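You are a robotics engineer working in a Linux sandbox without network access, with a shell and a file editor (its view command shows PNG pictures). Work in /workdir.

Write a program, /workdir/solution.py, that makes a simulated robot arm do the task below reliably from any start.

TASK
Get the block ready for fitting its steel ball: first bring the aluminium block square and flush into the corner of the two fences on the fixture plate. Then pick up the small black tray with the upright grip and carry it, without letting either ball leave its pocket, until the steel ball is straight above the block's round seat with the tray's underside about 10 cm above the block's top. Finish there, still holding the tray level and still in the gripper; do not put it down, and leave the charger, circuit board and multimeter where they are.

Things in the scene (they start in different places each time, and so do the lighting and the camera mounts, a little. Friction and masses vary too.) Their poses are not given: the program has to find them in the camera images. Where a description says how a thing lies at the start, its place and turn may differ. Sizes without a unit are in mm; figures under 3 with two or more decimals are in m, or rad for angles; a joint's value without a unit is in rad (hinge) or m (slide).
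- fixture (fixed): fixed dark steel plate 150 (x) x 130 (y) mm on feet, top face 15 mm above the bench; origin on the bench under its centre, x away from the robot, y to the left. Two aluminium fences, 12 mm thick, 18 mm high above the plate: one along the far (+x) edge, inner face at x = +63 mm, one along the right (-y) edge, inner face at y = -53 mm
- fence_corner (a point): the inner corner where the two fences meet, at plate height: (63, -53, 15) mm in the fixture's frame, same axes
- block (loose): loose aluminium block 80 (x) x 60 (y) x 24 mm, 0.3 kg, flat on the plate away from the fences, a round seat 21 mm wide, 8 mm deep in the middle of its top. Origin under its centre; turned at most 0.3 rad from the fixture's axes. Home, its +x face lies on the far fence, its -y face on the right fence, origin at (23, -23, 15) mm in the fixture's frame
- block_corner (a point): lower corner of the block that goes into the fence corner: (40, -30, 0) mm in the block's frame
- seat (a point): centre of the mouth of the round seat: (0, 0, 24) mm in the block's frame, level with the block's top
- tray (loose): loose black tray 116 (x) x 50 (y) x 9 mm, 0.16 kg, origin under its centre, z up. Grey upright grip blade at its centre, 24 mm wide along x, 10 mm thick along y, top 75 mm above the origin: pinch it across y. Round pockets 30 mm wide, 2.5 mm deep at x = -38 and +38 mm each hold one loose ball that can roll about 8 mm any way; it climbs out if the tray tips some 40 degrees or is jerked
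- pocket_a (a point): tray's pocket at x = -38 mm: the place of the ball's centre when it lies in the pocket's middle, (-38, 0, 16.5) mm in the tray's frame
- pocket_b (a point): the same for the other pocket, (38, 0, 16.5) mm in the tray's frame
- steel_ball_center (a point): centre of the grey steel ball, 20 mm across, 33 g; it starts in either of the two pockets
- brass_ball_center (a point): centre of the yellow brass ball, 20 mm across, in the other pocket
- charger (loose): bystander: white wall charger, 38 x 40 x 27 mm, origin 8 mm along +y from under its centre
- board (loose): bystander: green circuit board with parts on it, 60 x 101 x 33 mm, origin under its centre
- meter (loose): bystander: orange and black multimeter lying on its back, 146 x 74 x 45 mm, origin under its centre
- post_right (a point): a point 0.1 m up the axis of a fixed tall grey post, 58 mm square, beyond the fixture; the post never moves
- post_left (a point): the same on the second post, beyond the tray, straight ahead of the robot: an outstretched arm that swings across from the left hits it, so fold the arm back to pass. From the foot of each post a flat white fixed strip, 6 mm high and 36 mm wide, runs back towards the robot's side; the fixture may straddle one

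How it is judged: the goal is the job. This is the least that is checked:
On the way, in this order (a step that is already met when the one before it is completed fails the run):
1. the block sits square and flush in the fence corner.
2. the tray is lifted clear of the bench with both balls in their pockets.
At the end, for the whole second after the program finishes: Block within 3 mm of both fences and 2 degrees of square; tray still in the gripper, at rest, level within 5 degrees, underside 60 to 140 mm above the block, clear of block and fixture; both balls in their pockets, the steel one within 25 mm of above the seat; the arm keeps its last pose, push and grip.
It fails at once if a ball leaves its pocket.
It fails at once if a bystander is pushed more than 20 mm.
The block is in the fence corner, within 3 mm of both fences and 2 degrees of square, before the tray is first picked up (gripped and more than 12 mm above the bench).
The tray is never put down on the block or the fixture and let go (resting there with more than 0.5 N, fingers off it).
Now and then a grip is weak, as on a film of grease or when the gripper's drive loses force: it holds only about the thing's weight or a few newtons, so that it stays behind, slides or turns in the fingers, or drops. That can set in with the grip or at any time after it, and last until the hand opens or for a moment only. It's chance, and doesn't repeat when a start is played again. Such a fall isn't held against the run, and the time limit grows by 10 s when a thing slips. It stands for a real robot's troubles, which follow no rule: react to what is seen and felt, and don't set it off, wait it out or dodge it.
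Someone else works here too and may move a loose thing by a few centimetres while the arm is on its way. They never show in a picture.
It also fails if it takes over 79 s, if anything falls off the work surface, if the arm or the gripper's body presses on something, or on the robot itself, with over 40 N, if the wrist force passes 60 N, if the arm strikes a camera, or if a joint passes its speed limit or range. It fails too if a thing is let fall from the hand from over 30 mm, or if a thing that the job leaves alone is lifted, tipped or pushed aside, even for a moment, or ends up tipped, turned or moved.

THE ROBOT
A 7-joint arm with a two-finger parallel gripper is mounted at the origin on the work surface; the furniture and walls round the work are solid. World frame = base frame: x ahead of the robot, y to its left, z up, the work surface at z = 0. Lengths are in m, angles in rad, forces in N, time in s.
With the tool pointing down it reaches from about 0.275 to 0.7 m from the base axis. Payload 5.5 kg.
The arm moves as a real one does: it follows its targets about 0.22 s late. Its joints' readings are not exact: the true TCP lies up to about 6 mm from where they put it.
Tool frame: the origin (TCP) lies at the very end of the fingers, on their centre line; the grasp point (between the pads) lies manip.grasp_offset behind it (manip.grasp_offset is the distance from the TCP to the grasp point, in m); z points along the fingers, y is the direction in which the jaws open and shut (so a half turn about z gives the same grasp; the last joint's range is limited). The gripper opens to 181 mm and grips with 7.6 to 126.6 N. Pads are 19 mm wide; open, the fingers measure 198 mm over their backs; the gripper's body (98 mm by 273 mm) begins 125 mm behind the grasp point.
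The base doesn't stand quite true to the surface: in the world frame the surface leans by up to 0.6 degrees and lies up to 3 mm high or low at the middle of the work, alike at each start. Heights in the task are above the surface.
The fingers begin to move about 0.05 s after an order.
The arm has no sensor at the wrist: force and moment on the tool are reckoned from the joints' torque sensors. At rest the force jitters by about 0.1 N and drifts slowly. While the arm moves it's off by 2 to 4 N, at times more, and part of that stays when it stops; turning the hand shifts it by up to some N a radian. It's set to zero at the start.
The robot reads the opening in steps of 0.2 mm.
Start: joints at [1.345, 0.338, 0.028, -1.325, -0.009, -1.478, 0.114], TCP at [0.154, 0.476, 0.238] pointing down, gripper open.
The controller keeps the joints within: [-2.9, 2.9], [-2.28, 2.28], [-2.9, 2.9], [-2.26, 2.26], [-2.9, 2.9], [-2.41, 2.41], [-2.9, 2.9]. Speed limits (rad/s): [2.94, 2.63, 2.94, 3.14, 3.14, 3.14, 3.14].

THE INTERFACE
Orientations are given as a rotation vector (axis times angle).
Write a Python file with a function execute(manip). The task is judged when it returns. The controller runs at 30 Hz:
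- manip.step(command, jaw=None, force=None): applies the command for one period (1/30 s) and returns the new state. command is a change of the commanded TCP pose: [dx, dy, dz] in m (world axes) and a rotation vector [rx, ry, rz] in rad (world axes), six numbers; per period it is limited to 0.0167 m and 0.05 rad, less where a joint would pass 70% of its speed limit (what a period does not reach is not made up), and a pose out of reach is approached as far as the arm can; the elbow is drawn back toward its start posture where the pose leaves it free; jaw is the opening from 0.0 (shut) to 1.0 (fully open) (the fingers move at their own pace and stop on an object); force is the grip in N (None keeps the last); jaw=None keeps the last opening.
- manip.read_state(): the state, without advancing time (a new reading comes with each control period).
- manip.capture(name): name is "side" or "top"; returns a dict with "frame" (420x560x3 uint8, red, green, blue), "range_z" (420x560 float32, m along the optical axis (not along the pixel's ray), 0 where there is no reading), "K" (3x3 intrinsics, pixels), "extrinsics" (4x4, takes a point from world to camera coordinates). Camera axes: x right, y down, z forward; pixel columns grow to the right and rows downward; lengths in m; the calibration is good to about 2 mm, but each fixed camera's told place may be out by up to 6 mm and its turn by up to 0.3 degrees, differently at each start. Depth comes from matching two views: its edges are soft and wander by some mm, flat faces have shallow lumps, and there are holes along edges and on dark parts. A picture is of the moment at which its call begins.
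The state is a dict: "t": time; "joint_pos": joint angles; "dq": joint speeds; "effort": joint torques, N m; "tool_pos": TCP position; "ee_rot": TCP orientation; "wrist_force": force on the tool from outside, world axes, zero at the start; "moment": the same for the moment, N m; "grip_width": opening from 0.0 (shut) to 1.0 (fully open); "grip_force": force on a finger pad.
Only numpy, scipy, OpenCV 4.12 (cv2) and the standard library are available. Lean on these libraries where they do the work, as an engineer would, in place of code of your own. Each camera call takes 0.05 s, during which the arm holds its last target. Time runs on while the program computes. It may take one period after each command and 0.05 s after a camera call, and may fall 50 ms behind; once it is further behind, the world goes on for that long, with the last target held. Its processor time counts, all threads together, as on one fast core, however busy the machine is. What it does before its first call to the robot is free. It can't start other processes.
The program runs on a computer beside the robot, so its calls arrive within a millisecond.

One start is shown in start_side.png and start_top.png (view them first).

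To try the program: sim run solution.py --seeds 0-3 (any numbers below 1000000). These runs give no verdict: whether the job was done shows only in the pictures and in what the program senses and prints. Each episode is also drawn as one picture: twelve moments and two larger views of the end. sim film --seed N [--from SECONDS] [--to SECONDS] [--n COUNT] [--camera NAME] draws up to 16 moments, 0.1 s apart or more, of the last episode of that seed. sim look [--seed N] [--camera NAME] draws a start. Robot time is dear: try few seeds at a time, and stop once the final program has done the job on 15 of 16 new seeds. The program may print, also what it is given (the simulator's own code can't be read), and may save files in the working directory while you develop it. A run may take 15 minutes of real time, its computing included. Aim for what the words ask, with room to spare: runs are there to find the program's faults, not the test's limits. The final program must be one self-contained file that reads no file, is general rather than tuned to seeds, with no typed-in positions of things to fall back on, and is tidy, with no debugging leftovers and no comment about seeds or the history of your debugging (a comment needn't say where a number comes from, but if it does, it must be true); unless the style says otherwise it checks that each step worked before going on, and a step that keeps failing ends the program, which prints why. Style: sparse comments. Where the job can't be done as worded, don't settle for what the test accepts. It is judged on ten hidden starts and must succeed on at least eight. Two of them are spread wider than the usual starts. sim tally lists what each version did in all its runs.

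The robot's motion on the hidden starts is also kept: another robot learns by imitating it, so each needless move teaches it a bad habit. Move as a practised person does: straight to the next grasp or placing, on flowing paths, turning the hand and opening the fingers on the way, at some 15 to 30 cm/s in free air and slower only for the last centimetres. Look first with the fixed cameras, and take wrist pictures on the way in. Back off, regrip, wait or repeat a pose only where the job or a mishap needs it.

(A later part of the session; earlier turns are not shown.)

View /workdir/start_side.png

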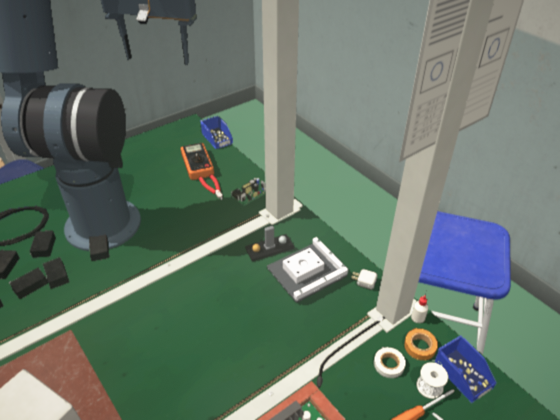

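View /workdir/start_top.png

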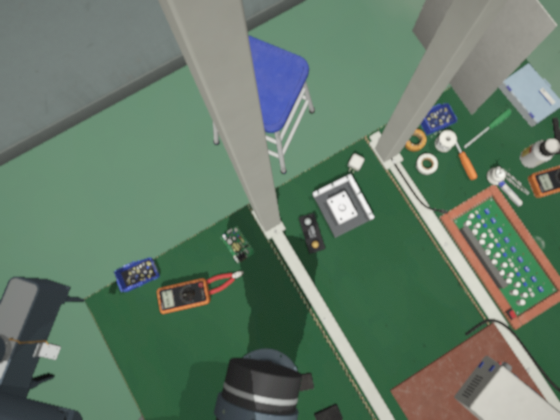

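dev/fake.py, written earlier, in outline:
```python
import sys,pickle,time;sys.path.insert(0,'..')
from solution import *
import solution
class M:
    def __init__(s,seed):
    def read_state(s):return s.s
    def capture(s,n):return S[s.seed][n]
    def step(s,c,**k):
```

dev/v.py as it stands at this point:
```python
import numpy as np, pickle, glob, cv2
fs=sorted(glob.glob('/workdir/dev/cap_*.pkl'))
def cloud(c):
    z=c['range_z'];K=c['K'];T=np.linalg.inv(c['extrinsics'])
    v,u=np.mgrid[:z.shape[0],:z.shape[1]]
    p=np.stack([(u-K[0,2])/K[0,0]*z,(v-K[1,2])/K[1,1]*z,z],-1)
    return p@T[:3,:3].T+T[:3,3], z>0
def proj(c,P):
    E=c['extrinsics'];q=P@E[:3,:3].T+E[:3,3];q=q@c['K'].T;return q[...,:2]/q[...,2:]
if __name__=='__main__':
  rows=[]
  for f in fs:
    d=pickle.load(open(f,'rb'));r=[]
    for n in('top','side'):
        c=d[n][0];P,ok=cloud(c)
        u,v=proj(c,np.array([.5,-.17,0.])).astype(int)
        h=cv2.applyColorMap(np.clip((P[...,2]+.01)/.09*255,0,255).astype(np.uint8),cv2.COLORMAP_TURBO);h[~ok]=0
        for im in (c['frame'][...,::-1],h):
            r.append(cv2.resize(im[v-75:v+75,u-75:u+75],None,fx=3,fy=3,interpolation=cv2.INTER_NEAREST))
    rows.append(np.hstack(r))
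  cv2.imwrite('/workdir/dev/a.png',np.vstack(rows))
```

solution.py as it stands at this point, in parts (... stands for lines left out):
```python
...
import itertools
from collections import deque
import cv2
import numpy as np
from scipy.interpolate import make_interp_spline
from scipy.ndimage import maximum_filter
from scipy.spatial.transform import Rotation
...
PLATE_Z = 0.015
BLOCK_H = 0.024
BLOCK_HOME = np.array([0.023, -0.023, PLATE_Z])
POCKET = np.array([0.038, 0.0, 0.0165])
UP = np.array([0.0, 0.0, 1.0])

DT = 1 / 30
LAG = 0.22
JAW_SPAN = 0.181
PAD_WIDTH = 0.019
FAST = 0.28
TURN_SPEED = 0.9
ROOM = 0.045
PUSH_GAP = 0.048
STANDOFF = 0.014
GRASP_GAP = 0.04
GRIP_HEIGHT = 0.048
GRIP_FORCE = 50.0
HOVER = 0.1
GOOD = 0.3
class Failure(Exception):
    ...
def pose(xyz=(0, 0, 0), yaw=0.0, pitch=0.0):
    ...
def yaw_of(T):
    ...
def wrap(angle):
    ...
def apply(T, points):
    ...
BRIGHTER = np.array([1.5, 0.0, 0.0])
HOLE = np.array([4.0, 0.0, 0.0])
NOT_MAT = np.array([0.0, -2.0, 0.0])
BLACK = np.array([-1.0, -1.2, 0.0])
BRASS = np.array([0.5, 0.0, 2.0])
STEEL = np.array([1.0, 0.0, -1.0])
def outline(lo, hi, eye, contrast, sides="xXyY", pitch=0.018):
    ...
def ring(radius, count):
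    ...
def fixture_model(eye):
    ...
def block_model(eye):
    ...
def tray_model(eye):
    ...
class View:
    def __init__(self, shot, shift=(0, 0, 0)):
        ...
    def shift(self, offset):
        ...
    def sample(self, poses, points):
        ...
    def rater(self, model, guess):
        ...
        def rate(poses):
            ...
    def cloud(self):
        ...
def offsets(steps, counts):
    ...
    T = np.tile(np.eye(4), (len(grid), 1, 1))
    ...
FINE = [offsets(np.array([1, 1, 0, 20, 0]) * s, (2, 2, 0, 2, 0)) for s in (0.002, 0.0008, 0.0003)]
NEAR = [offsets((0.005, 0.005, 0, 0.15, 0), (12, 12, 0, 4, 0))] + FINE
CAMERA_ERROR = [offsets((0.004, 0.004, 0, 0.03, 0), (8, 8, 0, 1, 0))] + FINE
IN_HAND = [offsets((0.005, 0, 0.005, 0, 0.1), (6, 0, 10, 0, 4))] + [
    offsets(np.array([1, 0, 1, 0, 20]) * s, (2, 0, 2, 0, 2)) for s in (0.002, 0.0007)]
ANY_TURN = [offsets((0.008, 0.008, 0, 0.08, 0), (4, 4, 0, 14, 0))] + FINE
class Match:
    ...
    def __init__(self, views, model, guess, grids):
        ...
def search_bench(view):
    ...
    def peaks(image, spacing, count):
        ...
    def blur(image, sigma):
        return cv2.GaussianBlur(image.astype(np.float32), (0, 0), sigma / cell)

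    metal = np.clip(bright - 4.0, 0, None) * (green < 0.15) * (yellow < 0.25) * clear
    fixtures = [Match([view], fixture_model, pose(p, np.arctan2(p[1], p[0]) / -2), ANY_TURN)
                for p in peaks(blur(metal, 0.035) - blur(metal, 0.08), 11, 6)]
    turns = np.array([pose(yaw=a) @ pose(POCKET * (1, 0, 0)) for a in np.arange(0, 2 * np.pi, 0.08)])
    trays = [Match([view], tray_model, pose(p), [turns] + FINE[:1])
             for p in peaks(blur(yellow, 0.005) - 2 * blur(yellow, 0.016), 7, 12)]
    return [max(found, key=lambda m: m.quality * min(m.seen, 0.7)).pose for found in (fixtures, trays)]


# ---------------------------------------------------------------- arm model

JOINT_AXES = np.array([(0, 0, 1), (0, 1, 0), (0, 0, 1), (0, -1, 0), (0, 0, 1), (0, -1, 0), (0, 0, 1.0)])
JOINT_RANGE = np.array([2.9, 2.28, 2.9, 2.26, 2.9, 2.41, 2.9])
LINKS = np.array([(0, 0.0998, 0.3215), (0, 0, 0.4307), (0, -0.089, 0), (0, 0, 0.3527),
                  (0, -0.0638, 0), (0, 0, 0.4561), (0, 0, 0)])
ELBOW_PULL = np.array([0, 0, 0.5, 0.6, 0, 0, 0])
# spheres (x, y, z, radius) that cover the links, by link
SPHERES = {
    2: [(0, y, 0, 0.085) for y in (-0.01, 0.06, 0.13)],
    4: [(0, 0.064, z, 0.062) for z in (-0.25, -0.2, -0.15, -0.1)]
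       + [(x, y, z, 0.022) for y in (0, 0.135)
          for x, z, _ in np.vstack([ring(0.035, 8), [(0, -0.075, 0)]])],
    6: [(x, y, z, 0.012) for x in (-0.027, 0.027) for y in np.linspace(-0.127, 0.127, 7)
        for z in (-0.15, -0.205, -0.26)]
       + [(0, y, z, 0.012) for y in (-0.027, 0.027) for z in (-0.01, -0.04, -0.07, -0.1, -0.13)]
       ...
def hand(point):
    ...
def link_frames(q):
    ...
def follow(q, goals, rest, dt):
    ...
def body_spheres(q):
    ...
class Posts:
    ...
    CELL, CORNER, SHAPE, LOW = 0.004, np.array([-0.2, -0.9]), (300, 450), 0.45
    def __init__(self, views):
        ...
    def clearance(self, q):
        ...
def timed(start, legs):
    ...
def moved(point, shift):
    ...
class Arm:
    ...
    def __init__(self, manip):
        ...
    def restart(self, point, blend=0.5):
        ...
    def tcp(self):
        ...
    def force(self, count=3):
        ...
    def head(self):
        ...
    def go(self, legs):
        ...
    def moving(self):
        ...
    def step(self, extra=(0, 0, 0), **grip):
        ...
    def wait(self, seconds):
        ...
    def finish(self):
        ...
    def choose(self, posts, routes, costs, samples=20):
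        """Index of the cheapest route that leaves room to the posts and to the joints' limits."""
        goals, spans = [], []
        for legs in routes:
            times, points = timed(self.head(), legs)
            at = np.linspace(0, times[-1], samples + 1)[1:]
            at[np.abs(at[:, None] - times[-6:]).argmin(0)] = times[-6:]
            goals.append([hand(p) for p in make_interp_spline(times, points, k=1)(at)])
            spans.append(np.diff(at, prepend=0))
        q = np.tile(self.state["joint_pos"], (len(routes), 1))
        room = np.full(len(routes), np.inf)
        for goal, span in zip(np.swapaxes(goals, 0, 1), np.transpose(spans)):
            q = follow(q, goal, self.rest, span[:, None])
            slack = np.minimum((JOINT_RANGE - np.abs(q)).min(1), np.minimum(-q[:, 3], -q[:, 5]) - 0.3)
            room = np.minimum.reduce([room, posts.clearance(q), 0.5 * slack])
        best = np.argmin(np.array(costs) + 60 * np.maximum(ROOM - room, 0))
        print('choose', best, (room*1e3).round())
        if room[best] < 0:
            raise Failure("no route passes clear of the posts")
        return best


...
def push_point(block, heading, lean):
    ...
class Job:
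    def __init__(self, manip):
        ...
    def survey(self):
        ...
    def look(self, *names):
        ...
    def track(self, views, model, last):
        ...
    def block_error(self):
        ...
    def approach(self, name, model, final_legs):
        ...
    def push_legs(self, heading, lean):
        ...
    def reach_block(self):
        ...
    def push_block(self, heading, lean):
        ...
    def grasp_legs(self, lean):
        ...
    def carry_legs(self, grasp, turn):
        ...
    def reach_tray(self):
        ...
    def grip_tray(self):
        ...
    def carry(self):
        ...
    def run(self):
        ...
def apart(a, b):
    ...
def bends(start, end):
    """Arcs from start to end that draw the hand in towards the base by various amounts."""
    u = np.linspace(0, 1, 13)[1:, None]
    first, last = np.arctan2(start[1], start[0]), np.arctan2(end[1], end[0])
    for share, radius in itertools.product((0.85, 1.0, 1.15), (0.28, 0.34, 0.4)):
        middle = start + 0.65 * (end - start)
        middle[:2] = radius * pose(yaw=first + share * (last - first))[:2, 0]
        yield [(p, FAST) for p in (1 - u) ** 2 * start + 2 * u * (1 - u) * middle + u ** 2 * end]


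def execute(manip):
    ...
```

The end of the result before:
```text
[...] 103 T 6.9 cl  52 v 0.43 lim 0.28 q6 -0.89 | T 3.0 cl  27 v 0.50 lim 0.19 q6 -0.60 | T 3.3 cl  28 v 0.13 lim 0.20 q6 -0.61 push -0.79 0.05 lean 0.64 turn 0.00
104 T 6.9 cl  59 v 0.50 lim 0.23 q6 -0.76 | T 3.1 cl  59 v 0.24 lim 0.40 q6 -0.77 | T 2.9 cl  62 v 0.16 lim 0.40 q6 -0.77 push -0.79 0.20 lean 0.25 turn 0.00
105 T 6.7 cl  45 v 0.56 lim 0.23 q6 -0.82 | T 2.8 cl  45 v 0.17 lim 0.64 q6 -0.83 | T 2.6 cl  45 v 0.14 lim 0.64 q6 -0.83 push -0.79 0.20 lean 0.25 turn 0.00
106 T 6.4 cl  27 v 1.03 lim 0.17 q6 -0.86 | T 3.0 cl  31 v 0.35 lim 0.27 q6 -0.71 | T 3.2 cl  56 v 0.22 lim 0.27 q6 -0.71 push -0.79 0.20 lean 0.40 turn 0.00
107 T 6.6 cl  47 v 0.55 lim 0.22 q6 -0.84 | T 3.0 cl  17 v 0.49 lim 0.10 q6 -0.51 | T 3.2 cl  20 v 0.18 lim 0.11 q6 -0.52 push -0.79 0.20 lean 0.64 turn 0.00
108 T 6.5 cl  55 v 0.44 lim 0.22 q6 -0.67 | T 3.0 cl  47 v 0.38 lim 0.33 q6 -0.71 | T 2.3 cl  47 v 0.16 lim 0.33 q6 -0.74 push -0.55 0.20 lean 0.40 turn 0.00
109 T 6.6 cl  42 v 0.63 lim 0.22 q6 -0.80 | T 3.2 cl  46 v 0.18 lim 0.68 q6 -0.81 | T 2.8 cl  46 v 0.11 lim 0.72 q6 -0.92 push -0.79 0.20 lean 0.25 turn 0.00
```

```bash
cd /workdir/dev; cat > t3.py <<'E'
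from fake import *
from v import proj
res=pickle.load(open('res.pkl','rb'));ims=[]
for seed in (52,96,70,107,58,78):
    f,b,t=res[seed];y=yaw_of(t);y=wrap(y+np.pi) if abs(y-.5)>1.57 else y
    for lean in(.4,.52,.64,.76):
        q=np.array([[-.5,.4,0,-1.7,0.4,-.9,-1.2]]);g=np.r_[t[:3,3]+[0,0,.04],y,lean]
        for i in range(8): q=follow(q,hand(g)[None],st['joint_pos'],.4)
        c,r=body_spheres(q);ce=((c[0,:,:2]-P.CORNER)/P.CELL).astype(int);d=P.maps[0,ce[:,0],ce[:,1]]-r;k=d.argmin()
        print(seed,lean,d[k].round(3),sum(SPHERES.values(),[])[k])
    r=[]
    for n in('top','side'):
        cc=S[seed][n];X,Y=np.meshgrid(.62-np.arange(400)*.0006,.06-np.arange(330)*.0008*.75,indexing='ij');uv=proj(cc,np.stack([X,Y,0*X+.005],-1)).astype(np.float32)
        im=cv2.remap(cc['frame'][...,::-1].copy(),uv[...,0],uv[...,1],cv2.INTER_CUBIC)
        m=P.maps[0,((X-P.CORNER[0])/P.CELL).astype(int),((Y-P.CORNER[1])/P.CELL).astype(int)]==0;im[m,2]=255;r.append(im)
    ims.append(np.vstack(r))
cv2.imwrite('a.png',np.hstack(ims))
E
python3 t3.py
```

View /workdir/dev/a.png

```text
52 0.4 0.004 (0, 0.027, -0.01, 0.012)
52 0.52 0.004 (0, 0.027, -0.01, 0.012)
52 0.64 0.004 (0, 0.027, -0.01, 0.012)
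52 0.76 0.004 (0, 0.027, -0.01, 0.012)
96 0.4 0.016 (0, 0.027, -0.01, 0.012)
96 0.52 0.016 (0, 0.027, -0.01, 0.012)
96 0.64 0.016 (0, 0.027, -0.01, 0.012)
96 0.76 0.02 (0, 0.027, -0.01, 0.012)
70 0.4 0.004 (-0.027, np.float64(0.08466666666666667), -0.15, 0.012)
70 0.52 0.017 (0, 0.027, -0.01, 0.012)
70 0.64 0.017 (0, 0.027, -0.01, 0.012)
70 0.76 0.016 (0, 0.027, -0.01, 0.012)
107 0.4 -0.004 (-0.027, np.float64(0.08466666666666667), -0.15, 0.012)
107 0.52 0.011 (-0.027, np.float64(0.08466666666666667), -0.15, 0.012)
107 0.64 0.018 (0, 0.027, -0.01, 0.012)
107 0.76 0.018 (0, 0.027, -0.01, 0.012)
58 0.4 0.006 (-0.027, np.float64(0.08466666666666667), -0.15, 0.012)
58 0.52 0.022 (0, 0.027, -0.01, 0.012)
58 0.64 0.022 (0, 0.027, -0.01, 0.012)
58 0.76 0.022 (0, 0.027, -0.01, 0.012)
78 0.4 -0.013 (np.float64(0.024748737341529166), 0.135, np.float64(0.024748737341529162), 0.022)
78 0.52 -0.012 (-0.027, np.float64(0.08466666666666667), -0.15, 0.012)
78 0.64 0.004 (-0.027, np.float64(0.08466666666666667), -0.15, 0.012)
78 0.76 0.018 (-0.027, np.float64(0.08466666666666667), -0.15, 0.012)
```

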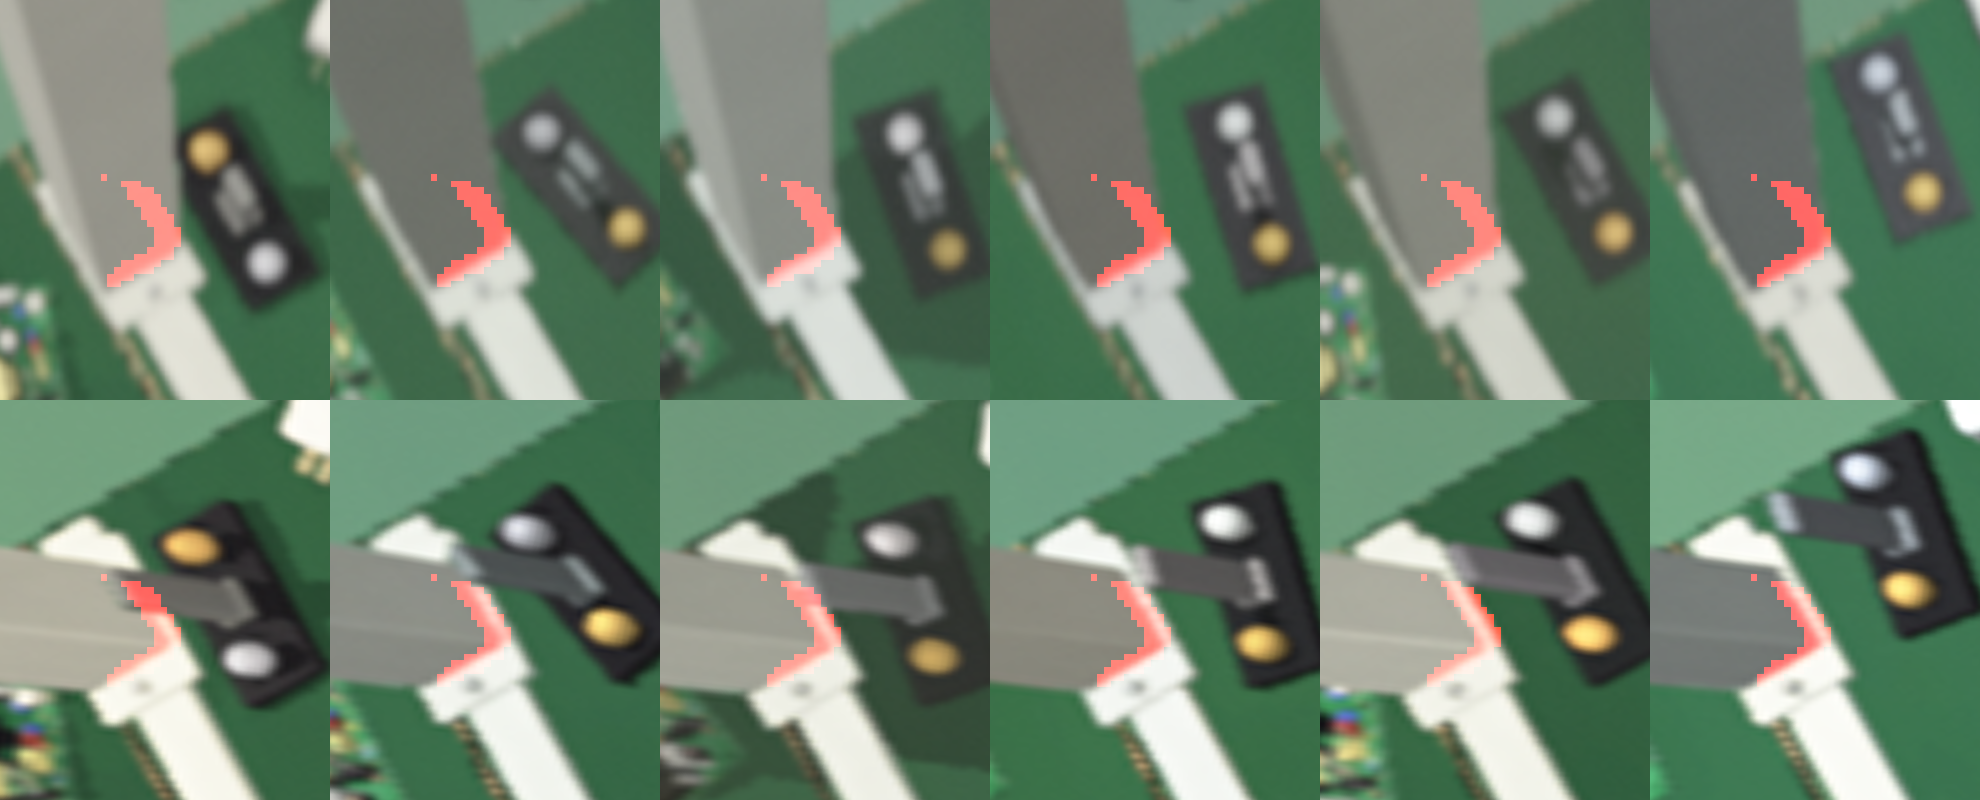

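```bash
cd /workdir; python3 - <<'E'
s=open('solution.py').read()
s=s.replace("for y in (-0.027, 0.027) for z in (-0.01, -0.04, -0.07, -0.1, -0.13)]","for y in (-0.025, 0.025) for z in (-0.09, -0.125)]")
s=s.replace("""        room = np.full(len(routes), np.inf)
""","""        room, haste = np.full(len(routes), np.inf), np.zeros(len(routes))
""")
s=s.replace("""            q = follow(q, goal, self.rest, span[:, None])
""","""            before, q = q, follow(q, goal, self.rest, span[:, None])
            haste = np.maximum(haste, np.abs(q - before).max(1) / np.maximum(span, 0.1))
""")
s=s.replace("60 * np.maximum(ROOM - room, 0))","60 * np.maximum(ROOM - room, 0)\n                         + 3 * np.maximum(haste - JOINT_SPEED, 0))")
s=s.replace("TURN_SPEED = 0.9\n","TURN_SPEED = 0.9\nJOINT_SPEED = 1.35\n")
s=s.replace("        middle = start + 0.65 * (end - start)\n","        middle = start + (end - start) * (0, 0, 0.65, 0.75, 0)\n")
s=s.replace("(0.28, 0.34, 0.4)","(0.28, 0.33, 0.38, 0.43)")
open('solution.py','w').write(s)
E
cd dev; OMP_NUM_THREADS=1 python3 fake.py > f.txt; sort -k7 -n -r f.txt | head -5; echo; sort -k18 -n -r f.txt | head -5;echo; sort -k5 -n f.txt | head -4; echo; sort -k16 -n f.txt | head -8; cd ..; cat solution.py dev/wrap.py > dev/run.py; sim run dev/run.py --seeds 0
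```

```text
47 T 6.6 cl  45 v 0.50 lim 0.26 q6 -0.74 | T 3.1 cl  40 v 0.46 lim 0.37 q6 -0.76 | T 2.6 cl  56 v 0.15 lim 0.37 q6 -0.76 push -0.79 0.20 lean 0.52 turn 0.00
99 T 6.5 cl  46 v 0.49 lim 0.25 q6 -0.78 | T 2.8 cl  50 v 0.16 lim 0.25 q6 -0.60 | T 2.7 cl  50 v 0.13 lim 0.25 q6 -0.60 push -0.79 0.20 lean 0.40 turn 0.00
57 T 6.5 cl  47 v 0.49 lim 0.23 q6 -0.70 | T 3.1 cl  45 v 0.47 lim 0.26 q6 -0.71 | T 2.8 cl  45 v 0.14 lim 0.26 q6 -0.71 push -0.79 0.20 lean 0.64 turn 0.00
37 T 6.7 cl  46 v 0.49 lim 0.22 q6 -0.73 | T 2.9 cl  55 v 0.35 lim 0.42 q6 -0.75 | T 2.4 cl  55 v 0.17 lim 0.42 q6 -0.75 push -0.79 0.20 lean 0.40 turn 0.00
23 T 6.3 cl  44 v 0.49 lim 0.26 q6 -0.74 | T 2.8 cl  45 v 0.39 lim 0.33 q6 -0.74 | T 2.5 cl  93 v 0.18 lim 0.33 q6 -0.74 push -0.79 0.20 lean 0.25 turn 0.00

22 T 6.6 cl  45 v 0.44 lim 0.26 q6 -0.62 | T 2.8 cl  76 v 0.58 lim 0.38 q6 -0.65 | T 2.9 cl  33 v 0.17 lim 0.39 q6 -0.93 push -0.55 0.40 lean 0.64 turn -0.35
76 T 6.8 cl  59 v 0.44 lim 0.27 q6 -0.76 | T 3.0 cl  28 v 0.54 lim 0.20 q6 -0.70 | T 2.9 cl  28 v 0.13 lim 0.21 q6 -0.73 push -0.79 0.20 lean 0.76 turn 0.00
13 T 7.2 cl  45 v 0.49 lim 0.26 q6 -0.73 | T 3.2 cl  36 v 0.54 lim 0.40 q6 -0.69 | T 2.4 cl  36 v 0.17 lim 0.41 q6 -0.74 push -0.79 0.20 lean 0.64 turn 0.00
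55 T 6.6 cl  48 v 0.43 lim 0.25 q6 -0.52 | T 2.8 cl  75 v 0.53 lim 0.29 q6 -0.55 | T 3.0 cl  39 v 0.16 lim 0.29 q6 -0.83 push -0.55 0.40 lean 0.52 turn -0.35
69 T 6.8 cl  59 v 0.43 lim 0.27 q6 -0.74 | T 3.2 cl  42 v 0.51 lim 0.24 q6 -0.70 | T 3.4 cl  42 v 0.15 lim 0.25 q6 -0.78 push -0.79 0.20 lean 0.76 turn 0.00

81 T 7.1 cl  26 v 0.37 lim 0.32 q6 -0.81 | T 3.3 cl  43 v 0.37 lim 0.59 q6 -0.86 | T 2.6 cl  47 v 0.21 lim 0.60 q6 -0.89 push -0.79 0.20 lean 0.52 turn 0.00
17 T 7.0 cl  30 v 0.38 lim 0.31 q6 -0.82 | T 2.9 cl  43 v 0.35 lim 0.35 q6 -0.67 | T 2.9 cl  56 v 0.17 lim 0.35 q6 -0.67 push -0.79 0.20 lean 0.40 turn 0.00
56 T 7.0 cl  34 v 0.41 lim 0.30 q6 -0.84 | T 2.8 cl  48 v 0.28 lim 0.47 q6 -0.81 | T 2.6 cl  59 v 0.18 lim 0.48 q6 -0.81 push -0.79 0.20 lean 0.25 turn 0.00
2 T 6.6 cl  35 v 0.43 lim 0.25 q6 -0.70 | T 2.9 cl  48 v 0.45 lim 0.30 q6 -0.61 | T 2.5 cl  46 v 0.17 lim 0.31 q6 -0.61 push -0.79 0.20 lean 0.40 turn 0.00

50 ['T 6.2 cl  52 v 0.39 lim 0.26 q6 -0.65'] no route passes clear of the posts
78 ['T 6.3 cl  58 v 0.44 lim 0.25 q6 -0.71'] no route passes clear of the posts
98 ['T 6.7 cl  46 v 0.44 lim 0.23 q6 -0.70'] no route passes clear of the posts
11 T 6.7 cl  52 v 0.42 lim 0.22 q6 -0.58 | T 3.0 cl   2 v 0.46 lim 0.32 q6 -0.57 | T 2.7 cl   2 v 0.11 lim 0.35 q6 -0.58 push -0.79 0.20 lean 0.52 turn 0.00
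107 T 6.6 cl  44 v 0.43 lim 0.27 q6 -0.83 | T 3.0 cl   8 v 0.28 lim 0.18 q6 -0.46 | T 3.2 cl   8 v 0.14 lim 0.19 q6 -0.47 push -0.79 0.20 lean 0.52 turn 0.00
40 T 6.5 cl  46 v 0.39 lim 0.26 q6 -0.66 | T 2.7 cl  10 v 0.30 lim 0.19 q6 -0.46 | T 2.7 cl  10 v 0.15 lim 0.19 q6 -0.46 push -0.79 0.20 lean 0.40 turn 0.00
41 T 6.6 cl  48 v 0.41 lim 0.26 q6 -0.73 | T 2.7 cl  11 v 0.25 lim 0.22 q6 -0.49 | T 2.7 cl  11 v 0.13 lim 0.23 q6 -0.49 push -0.79 0.20 lean 0.40 turn 0.00
70 T 6.4 cl  57 v 0.45 lim 0.25 q6 -0.74 | T 2.8 cl  16 v 0.31 lim 0.19 q6 -0.51 | T 2.9 cl  16 v 0.12 lim 0.20 q6 -0.51 push -0.79 0.20 lean 0.52 turn 0.00
seed 0: ran (19.01 s, 0.11 s of it while the program computed)
  peaks (forces smoothed over 0.04 s; joint_speed as a share of its limit): {'wrist_N': 40.32, 'joint_speed': 0.38}
  printed:
    shifts {'top': array([-0.0025,  0.0012,  0.    ]), 'side': array([ 0.0038, -0.0018,  0.    ])} [ 0.4068 -0.3199] [ 0.4962 -0.1333] [0.0294 0.0223 0.26  ]
    choose 2 [ 26.  45.  62.  41.  -1.  13.  27.  37. -33. -27. -22. -19.  29.  48.  34.  16.   2. -47.  29.  42. -31. -22. -16. -14.  23.  41.  56.  40. -11.   0.  12.  21. -51. -46. -40. -34.   8.  26.  45.
      63. -25. -12.   1.  13. -63. -56. -49. -41.]
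    2.34 block_model q 0.80 seen 1.00 [-0.  0.] 0.0
    2.76 block_model q 0.80 seen 1.00 [-0.  0.] 0.0
    3.17 block_model q 0.80 seen 1.00 [-0.  0.] 0.0
    3.59 block_model q 0.81 seen 1.00 [-0.3  0. ] 0.3
    4.01 block_model q 0.82 seen 1.00 [-0.3  0. ] 0.3
    offset [0.0056 0.0022 0.    ] [0.0059 0.0008]
    9.69 block_model q 0.61 seen 1.00 [1.1 0.5] -2.2
    err [-0.0022 -0.001  -0.038 ]
    choose 3 [ 7.  7.  7. 56. 56. 56. 70. 70. 70. 87. 87. 87. 94. 94. 94. 99. 99. 99.]
    10.88 tray_model q 0.64 seen 1.00 [-0.3 -0. ] -0.0
    11.29 tray_model q 0.61 seen 0.75 [ 1.6 -0. ] 1.8
    11.71 tray_model q 0.74 seen 0.68 [-1.4 -0.3] -1.7
    12.12 tray_model q 0.70 seen 0.85 [ 0.3 -0.3] -0.7
    12.54 tray_model q 0.67 seen 0.82 [-0.3 -0.8] -0.6
    13.76 tray_model q 0.67 seen 0.82 [ 2.  -1.8] -0.3
    13.76 block_model q 0.72 seen 1.00 [-1.2 -1.1] 1.9
    13.76 tray_model q 0.52 seen 0.50 [ 0.5 -2.5] 0.9
    13.76 block_model q 0.17 seen 0.68 [-60.  -46.9] -26.7
    14.19 side z 0.000 q 0.71 seen 0.75 [ 3.5  0.  -1.7] -1.5 49.997638463974 9.64852908648529
    14.57 side z 0.013 q 0.66 seen 0.78 [ 3.7 -0.  -0.9] -3.8 49.997549057006836 9.64852908648529
    14.96 side z 0.046 q 0.72 seen 0.78 [ 4.4  0.  -2.3] -0.8 49.99797821044922 9.64852908648529
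    15.34 side z 0.072 q 0.64 seen 0.88 [ 2.3  0.  -2.3] 0.7 49.99823749065399 9.64852908648529
    15.72 side z 0.090 q 0.67 seen 0.88 [ 0.7  0.  -2. ] 2.3 49.99719321727753 9.64852908648529
    16.11 side z 0.104 q 0.68 seen 0.82 [0. 0. 0.] 1.6 49.99717712402344 9.64852908648529
    16.49 side z 0.120 q 0.74 seen 0.75 [-1.3  0.  -0. ] 2.3 49.99757409095764 9.64852908648529
    16.88 side z 0.134 q 0.78 seen 0.65 [-3.  -0.   0.5] 3.4 49.997180700302124 9.64852908648529
    17.26 side z 0.140 q 0.80 seen 0.65 [-3.7  0.  -0.2] 4.2 49.998425245285034 9.64852908648529
    /workdir/dev/logs/217690596.pkl
seed 0 drawn, picture: /workdir/pics/film_6_0.png
1 run
```

View /workdir/pics/film_6_0.png

```bash
cd /workdir/dev; cat > lg.py <<'E'
import sys,pickle,glob,numpy as np
np.set_printoptions(precision=1,suppress=True,linewidth=200,sign=' ',floatmode='fixed')
f=sorted(glob.glob('/workdir/dev/logs/*'))[int(sys.argv[1])];log,caps=pickle.load(open(f,'rb'))
t0,t1,st,yaw=map(float,sys.argv[2:6]);c,s=np.cos(yaw),np.sin(yaw);A=np.array([[c,s,0],[s,-c,0],[0,0,1]])
C=log[0][0]['tool_pos']+np.cumsum([l[1][:3] for l in log],0)
for i,(r,_,k) in enumerate(log):
    if t0<=r['t']<=t1 and i%int(st)==0: print('%.2f'%r['t'],A@r['tool_pos']*1e3,A@(C[i]-r['tool_pos'])*1e3,-A@r['wrist_force'],'%.1f %.1f'%(r['grip_width']*181,r['grip_force']))
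E
python3 lg.py -1 4 10.2 2 0.5
```

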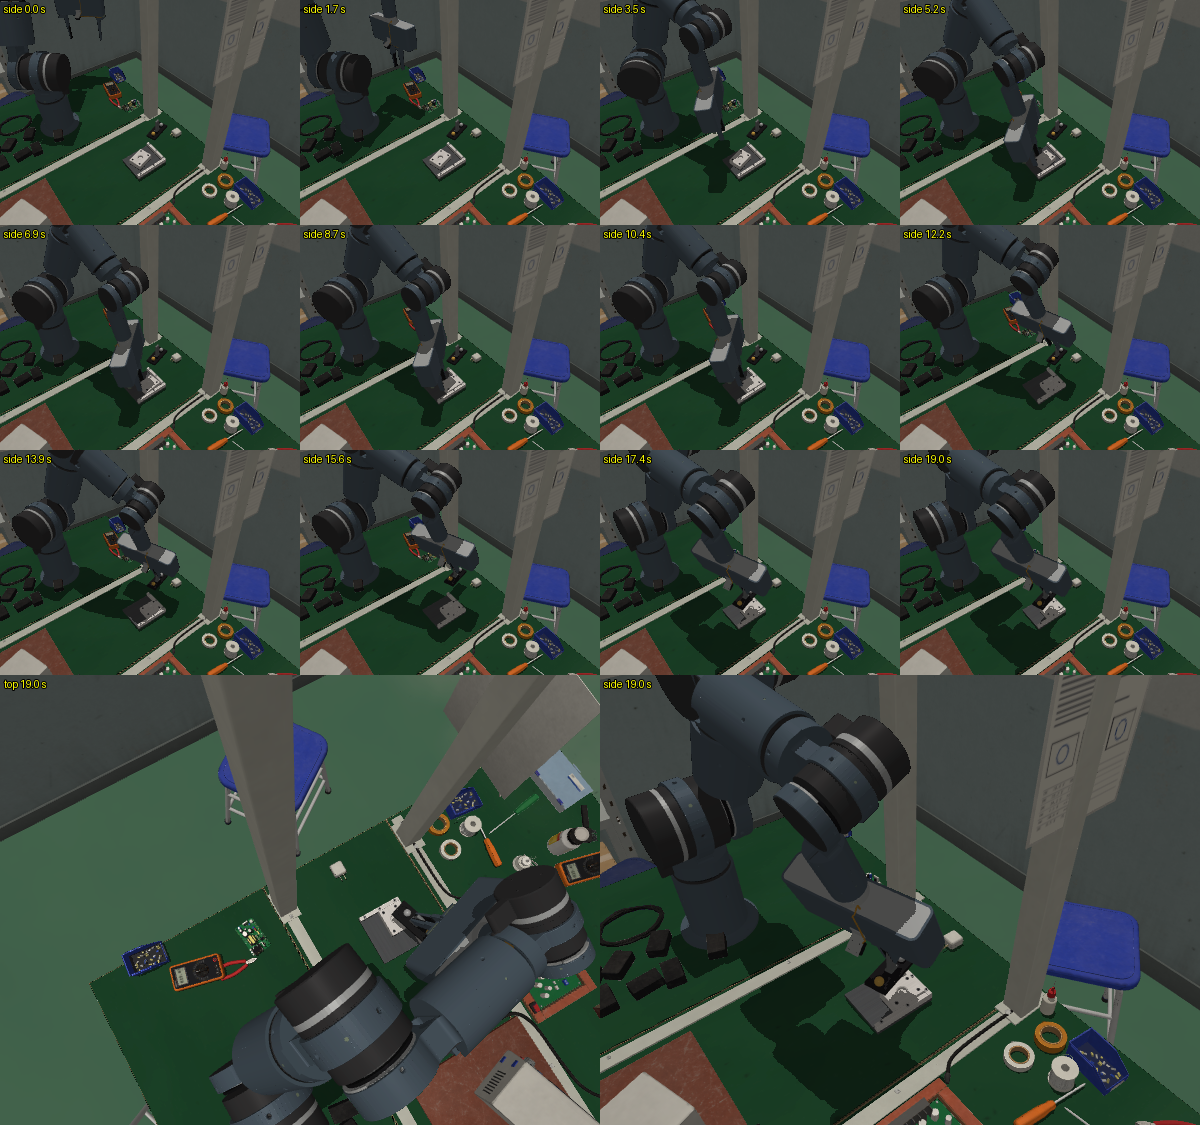

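```text
4.09 [ 142.4  440.3   66.0] [  1.3  -1.1 -23.7] [-1.3 -8.9 -0.6] 48.0 0.0
4.16 [ 142.5  440.1   58.7] [  2.3   0.2 -21.8] [-1.5 -8.9 -1.1] 48.0 0.0
4.22 [ 143.0  440.3   52.6] [  3.8   2.0 -20.1] [ -2.3 -10.2  -1.3] 48.0 0.0
4.29 [ 143.9  440.9   46.8] [  5.9   4.3 -17.6] [ -1.1 -10.0  -0.6] 48.0 0.0
4.36 [ 145.3  441.7   41.2] [  8.3   6.2 -14.0] [ 0.7 -9.6  1.3] 48.0 0.0
4.42 [ 147.4  443.1   36.2] [ 9.6  7.3 -9.9] [-0.7 -9.7 -0.3] 48.0 0.0
4.49 [ 150.0  443.8   31.6] [10.4  8.9 -5.6] [ -1.0 -10.6  -1.9] 48.0 0.0
4.56 [ 153.0  443.3   27.6] [10.5 11.5 -1.6] [ -0.6 -10.0  -0.8] 48.0 0.0
4.62 [ 155.9  443.8   25.2] [ 10.4  12.9   0.8] [ 0.7 -8.5 -0.6] 48.0 0.0
4.69 [ 159.1  447.4   25.0] [  9.6  10.8   1.0] [-0.2 -8.8 -0.9] 48.0 0.0
4.76 [ 162.5  451.3   25.6] [ 8.3  8.3  0.4] [-0.7 -9.8  1.0] 48.0 0.2
4.83 [ 165.6  454.3   26.1] [ 7.3  6.8 -0.1] [-0.3 -9.3  0.2] 48.0 0.2
4.89 [ 168.2  456.5   26.3] [ 6.5  5.8 -0.3] [-0.4 -8.7  0.3] 48.0 0.2
4.96 [ 170.5  458.4   26.4] [ 5.9  5.0 -0.4] [ 0.3 -8.3  1.1] 48.0 0.2
5.03 [ 172.5  460.1   26.4] [ 5.3  4.2 -0.4] [ 0.8 -8.6  0.1] 48.0 0.3
5.09 [ 174.4  461.6   26.4] [ 4.8  3.6 -0.4] [ 0.4 -9.3 -0.3] 48.0 0.2
5.16 [ 176.1  462.9   26.4] [ 4.3  3.2 -0.4] [ 1.5 -9.4 -0.5] 48.0 0.2
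5.22 [ 177.6  464.0   26.4] [ 3.8  2.9 -0.4] [ 1.1 -9.6 -1.7] 48.0 0.2
5.29 [ 178.9  465.0   26.4] [ 3.3  2.6 -0.4] [ 0.6 -9.6 -1.0] 48.0 0.2
5.36 [ 180.1  465.8   26.5] [ 3.0  2.4 -0.5] [ 0.3 -9.0 -0.4] 48.0 0.2
5.42 [ 181.2  466.6   26.4] [ 2.8  2.2 -0.4] [ 0.5 -9.5 -0.8] 48.0 0.2
5.49 [ 182.1  467.2   26.3] [ 2.6  2.1 -0.3] [ 0.4 -9.8 -0.9] 48.0 0.2
5.56 [ 182.9  467.7   26.1] [ 2.4  2.1 -0.1] [ 0.5 -9.6 -1.1] 48.0 0.3
5.62 [ 183.7  468.2   25.9] [ 2.3  2.1  0.1] [ 0.6 -9.2 -1.0] 48.0 0.3
5.69 [ 184.3  468.5   25.7] [ 2.2  2.2  0.3] [  1.0 -10.0  -1.1] 48.0 0.4
5.76 [ 184.9  468.7   25.4] [ 2.1  2.3  0.6] [ 0.3 -9.8 -1.4] 48.0 0.4
5.83 [ 185.4  468.8   25.1] [ 2.0  2.6  0.9] [ 0.4 -9.3 -1.2] 48.0 0.5
5.89 [ 185.9  468.9   24.7] [ 2.0  2.9  1.3] [-0.2 -9.3 -1.4] 48.0 0.5
5.96 [ 186.3  469.4   24.4] [ 1.9  2.7  1.6] [  0.0 -10.1  -1.4] 48.0 0.5
6.03 [ 186.8  469.9   24.4] [ 1.8  2.7  1.6] [-0.2 -8.9 -0.9] 48.0 0.5
6.09 [ 187.4  470.5   24.8] [ 1.6  2.4  1.2] [-0.9 -8.7  1.5] 48.0 0.4
6.16 [ 188.1  471.2   25.4] [ 1.4  2.1  0.6] [-0.8 -8.5  1.0] 48.0 0.3
6.22 [ 188.6  471.9   25.8] [ 1.2  1.8  0.2] [ -0.8 -10.0   1.1] 48.0 0.3
6.29 [ 189.2  472.4   26.1] [ 1.1  1.6 -0.1] [-1.1 -9.4  1.1] 48.0 0.3
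6.36 [ 189.6  472.9   26.3] [ 1.1  1.5 -0.3] [-1.3 -9.2  0.8] 48.0 0.3
6.42 [ 190.0  473.3   26.3] [ 1.1  1.5 -0.3] [-0.9 -9.1  0.4] 48.0 0.3
6.49 [ 190.4  473.7   26.3] [ 1.1  1.5 -0.3] [-0.9 -9.1  0.1] 48.0 0.3
6.56 [ 190.8  474.1   26.3] [ 1.1  1.5 -0.3] [-0.5 -9.1  0.4] 48.0 0.3
6.62 [ 191.2  474.5   26.4] [ 1.1  1.4 -0.4] [-0.5 -8.5 -0.0] 48.0 0.4
6.69 [ 191.6  474.7   26.3] [ 1.1  1.5 -0.3] [-0.9 -7.6  0.1] 48.0 0.6
6.76 [ 192.0  475.0   26.3] [ 1.1  1.6 -0.3] [-0.4 -6.6  0.1] 48.0 1.0
6.83 [ 192.4  475.2   26.3] [ 1.1  1.6 -0.3] [ 0.0 -6.1 -0.7] 48.0 1.5
6.89 [ 192.8  475.5   26.3] [ 1.2  1.7 -0.3] [ 0.2 -4.5 -1.2] 48.0 2.0
6.96 [ 193.1  475.7   26.2] [ 1.2  1.7 -0.2] [ 0.9 -4.2 -1.6] 48.0 2.2
7.03 [ 193.5  475.9   26.2] [ 1.2  1.6 -0.2] [ 1.1 -3.5 -1.0] 48.0 2.7
7.09 [ 194.0  476.3   26.2] [ 1.1  1.4 -0.2] [ 1.2 -2.8 -1.3] 48.0 2.9
7.16 [ 194.3  476.5   26.2] [ 1.1  1.4 -0.2] [ 1.3 -2.4 -2.3] 48.0 3.1
7.22 [ 194.7  476.7   26.2] [ 1.0  1.4 -0.2] [ 0.8 -2.1 -1.6] 48.0 3.2
7.29 [ 195.1  476.9   26.2] [ 1.0  1.3 -0.2] [ 0.8 -2.5 -0.8] 48.0 3.2
7.36 [ 195.5  477.2   26.3] [ 1.0  1.2 -0.3] [ 0.9 -3.0 -0.4] 48.0 3.2
7.42 [ 195.9  477.5   26.3] [ 0.9  1.1 -0.3] [ 0.8 -3.8  0.2] 48.0 3.0
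7.49 [ 196.4  477.7   26.4] [ 0.9  1.0 -0.4] [ 0.1 -4.4  0.2] 48.0 2.9
7.56 [ 196.8  478.0   26.4] [ 0.8  0.9 -0.4] [-0.4 -4.4  0.0] 48.0 2.8
7.62 [ 197.2  478.2   26.4] [ 0.9  0.9 -0.4] [-0.7 -4.3  0.4] 48.0 2.7
7.69 [ 197.5  478.4   26.4] [ 0.9  1.0 -0.4] [-0.9 -4.3 -0.1] 48.0 2.7
7.76 [ 197.9  478.5   26.4] [ 1.0  1.0 -0.4] [-0.9 -3.7 -0.5] 48.0 2.9
7.83 [ 198.2  478.6   26.4] [ 1.0  1.1 -0.4] [-0.6 -3.8 -1.1] 48.0 2.9
7.89 [ 198.5  478.7   26.3] [ 1.1  1.2 -0.3] [-0.7 -3.7 -2.1] 48.0 3.1
7.96 [ 198.8  478.8   26.3] [ 1.2  1.4 -0.3] [-0.2 -3.8 -2.3] 48.0 3.2
8.03 [ 199.2  478.8   26.3] [ 1.3  1.5 -0.3] [-0.1 -3.4 -3.2] 48.0 3.3
8.09 [ 199.5  478.9   26.2] [ 1.3  1.6 -0.2] [-0.5 -3.3 -3.7] 48.0 3.5
8.16 [ 199.9  479.2   26.2] [ 1.3  1.5 -0.2] [-1.5 -5.1 -0.9] 48.0 2.3
8.22 [ 200.3  479.3   26.1] [ 1.3  1.6 -0.1] [ 0.2 -3.6 -2.8] 48.0 3.1
8.29 [ 200.6  479.4   26.0] [ 1.4  1.7 -0.0] [ 0.9 -3.9 -3.6] 48.0 3.3
8.36 [ 200.9  479.4   26.0] [ 1.5  1.9  0.0] [ 1.4 -3.3 -5.1] 48.0 3.8
8.43 [ 201.2  479.5   25.9] [ 1.5  2.0  0.1] [ 2.4 -0.8 -5.8] 48.0 4.6
8.49 [ 201.7  479.7   26.0] [ 1.3  1.8  0.0] [ 2.8  2.7 -7.0] 48.0 6.7
8.56 [ 202.0  479.8   25.9] [ 1.3  1.8  0.1] [ 3.3  4.2 -9.7] 48.0 7.5
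8.62 [ 202.3  479.8   25.9] [ 1.3  1.7  0.1] [  4.3   5.3 -10.5] 48.0 8.1
8.69 [ 202.6  479.8   25.9] [ 1.2  1.5  0.1] [  4.6   6.8 -10.3] 48.0 8.6
8.76 [ 202.8  479.9   25.9] [ 1.3  1.3  0.1] [ 8.0  9.7 -9.9] 48.0 10.1
8.82 [ 202.9  479.9   26.0] [ 1.4  1.0  0.0] [10.3 12.8 -9.6] 48.0 12.1
8.89 [ 202.9  480.0   26.1] [ 1.4  0.6 -0.1] [13.3 16.0 -7.6] 48.0 13.6
8.96 [ 203.0  480.1   26.1] [ 1.3  0.1 -0.1] [16.5 18.6 -4.9] 48.0 15.4
9.03 [ 203.0  480.1   26.3] [ 1.1 -0.4 -0.3] [19.7 21.6 -0.9] 48.0 17.0
9.09 [ 203.1  480.2   26.4] [ 0.8 -0.9 -0.4] [ 22.7  25.2   1.5] 48.2 19.0
9.16 [ 203.0  480.2   26.6] [ 0.5 -1.2 -0.6] [ 20.1  18.8   2.4] 48.2 16.8
9.22 [ 203.0  480.1   26.8] [ 0.2 -1.5 -0.8] [ 18.9  13.2   2.1] 48.2 15.1
9.29 [ 203.0  480.0   27.1] [-0.1 -1.8 -1.1] [ 16.7   8.8   1.9] 48.2 13.7
9.36 [ 203.0  480.0   27.5] [-0.2 -2.0 -1.5] [ 15.1   8.1   2.0] 48.2 13.2
9.43 [ 203.0  480.0   27.7] [-0.3 -2.2 -1.7] [ 14.7   6.7   2.2] 48.2 12.6
9.49 [ 203.0  480.0   27.8] [-0.4 -2.4 -1.8] [ 13.6   5.4   2.5] 48.2 12.2
9.56 [ 203.0  480.0   28.0] [-0.5 -2.5 -2.0] [ 13.2   4.6   2.5] 48.2 11.8
9.62 [ 203.0  480.0   28.0] [-0.5 -2.6 -2.0] [ 12.8   4.0   2.2] 48.2 11.6
9.69 [ 203.0  480.0   28.1] [-0.5 -2.6 -2.1] [ 12.8   3.2   2.2] 48.2 11.4
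9.81 [ 203.0  480.0   28.2] [-0.6 -2.7 -2.2] [ 12.6   2.3   2.1] 48.2 11.1
9.88 [ 203.0  480.0   28.2] [-0.9 -3.0 -2.1] [ 12.3   2.2   2.0] 48.2 11.0
9.94 [ 203.0  480.0   28.3] [-1.9 -3.9 -1.8] [ 11.8   1.8   1.8] 48.2 10.8
10.01 [ 203.0  479.9   28.3] [-3.5 -5.5 -0.7] [ 10.9   0.7   1.8] 48.2 10.2
10.07 [ 202.9  479.9   28.6] [-5.4 -7.4  2.3] [ 7.1 -1.4  1.8] 48.2 8.8
10.14 [ 202.8  479.8   29.4] [-7.1 -9.1  7.6] [ 0.8 -5.4  1.3] 48.0 5.9
```

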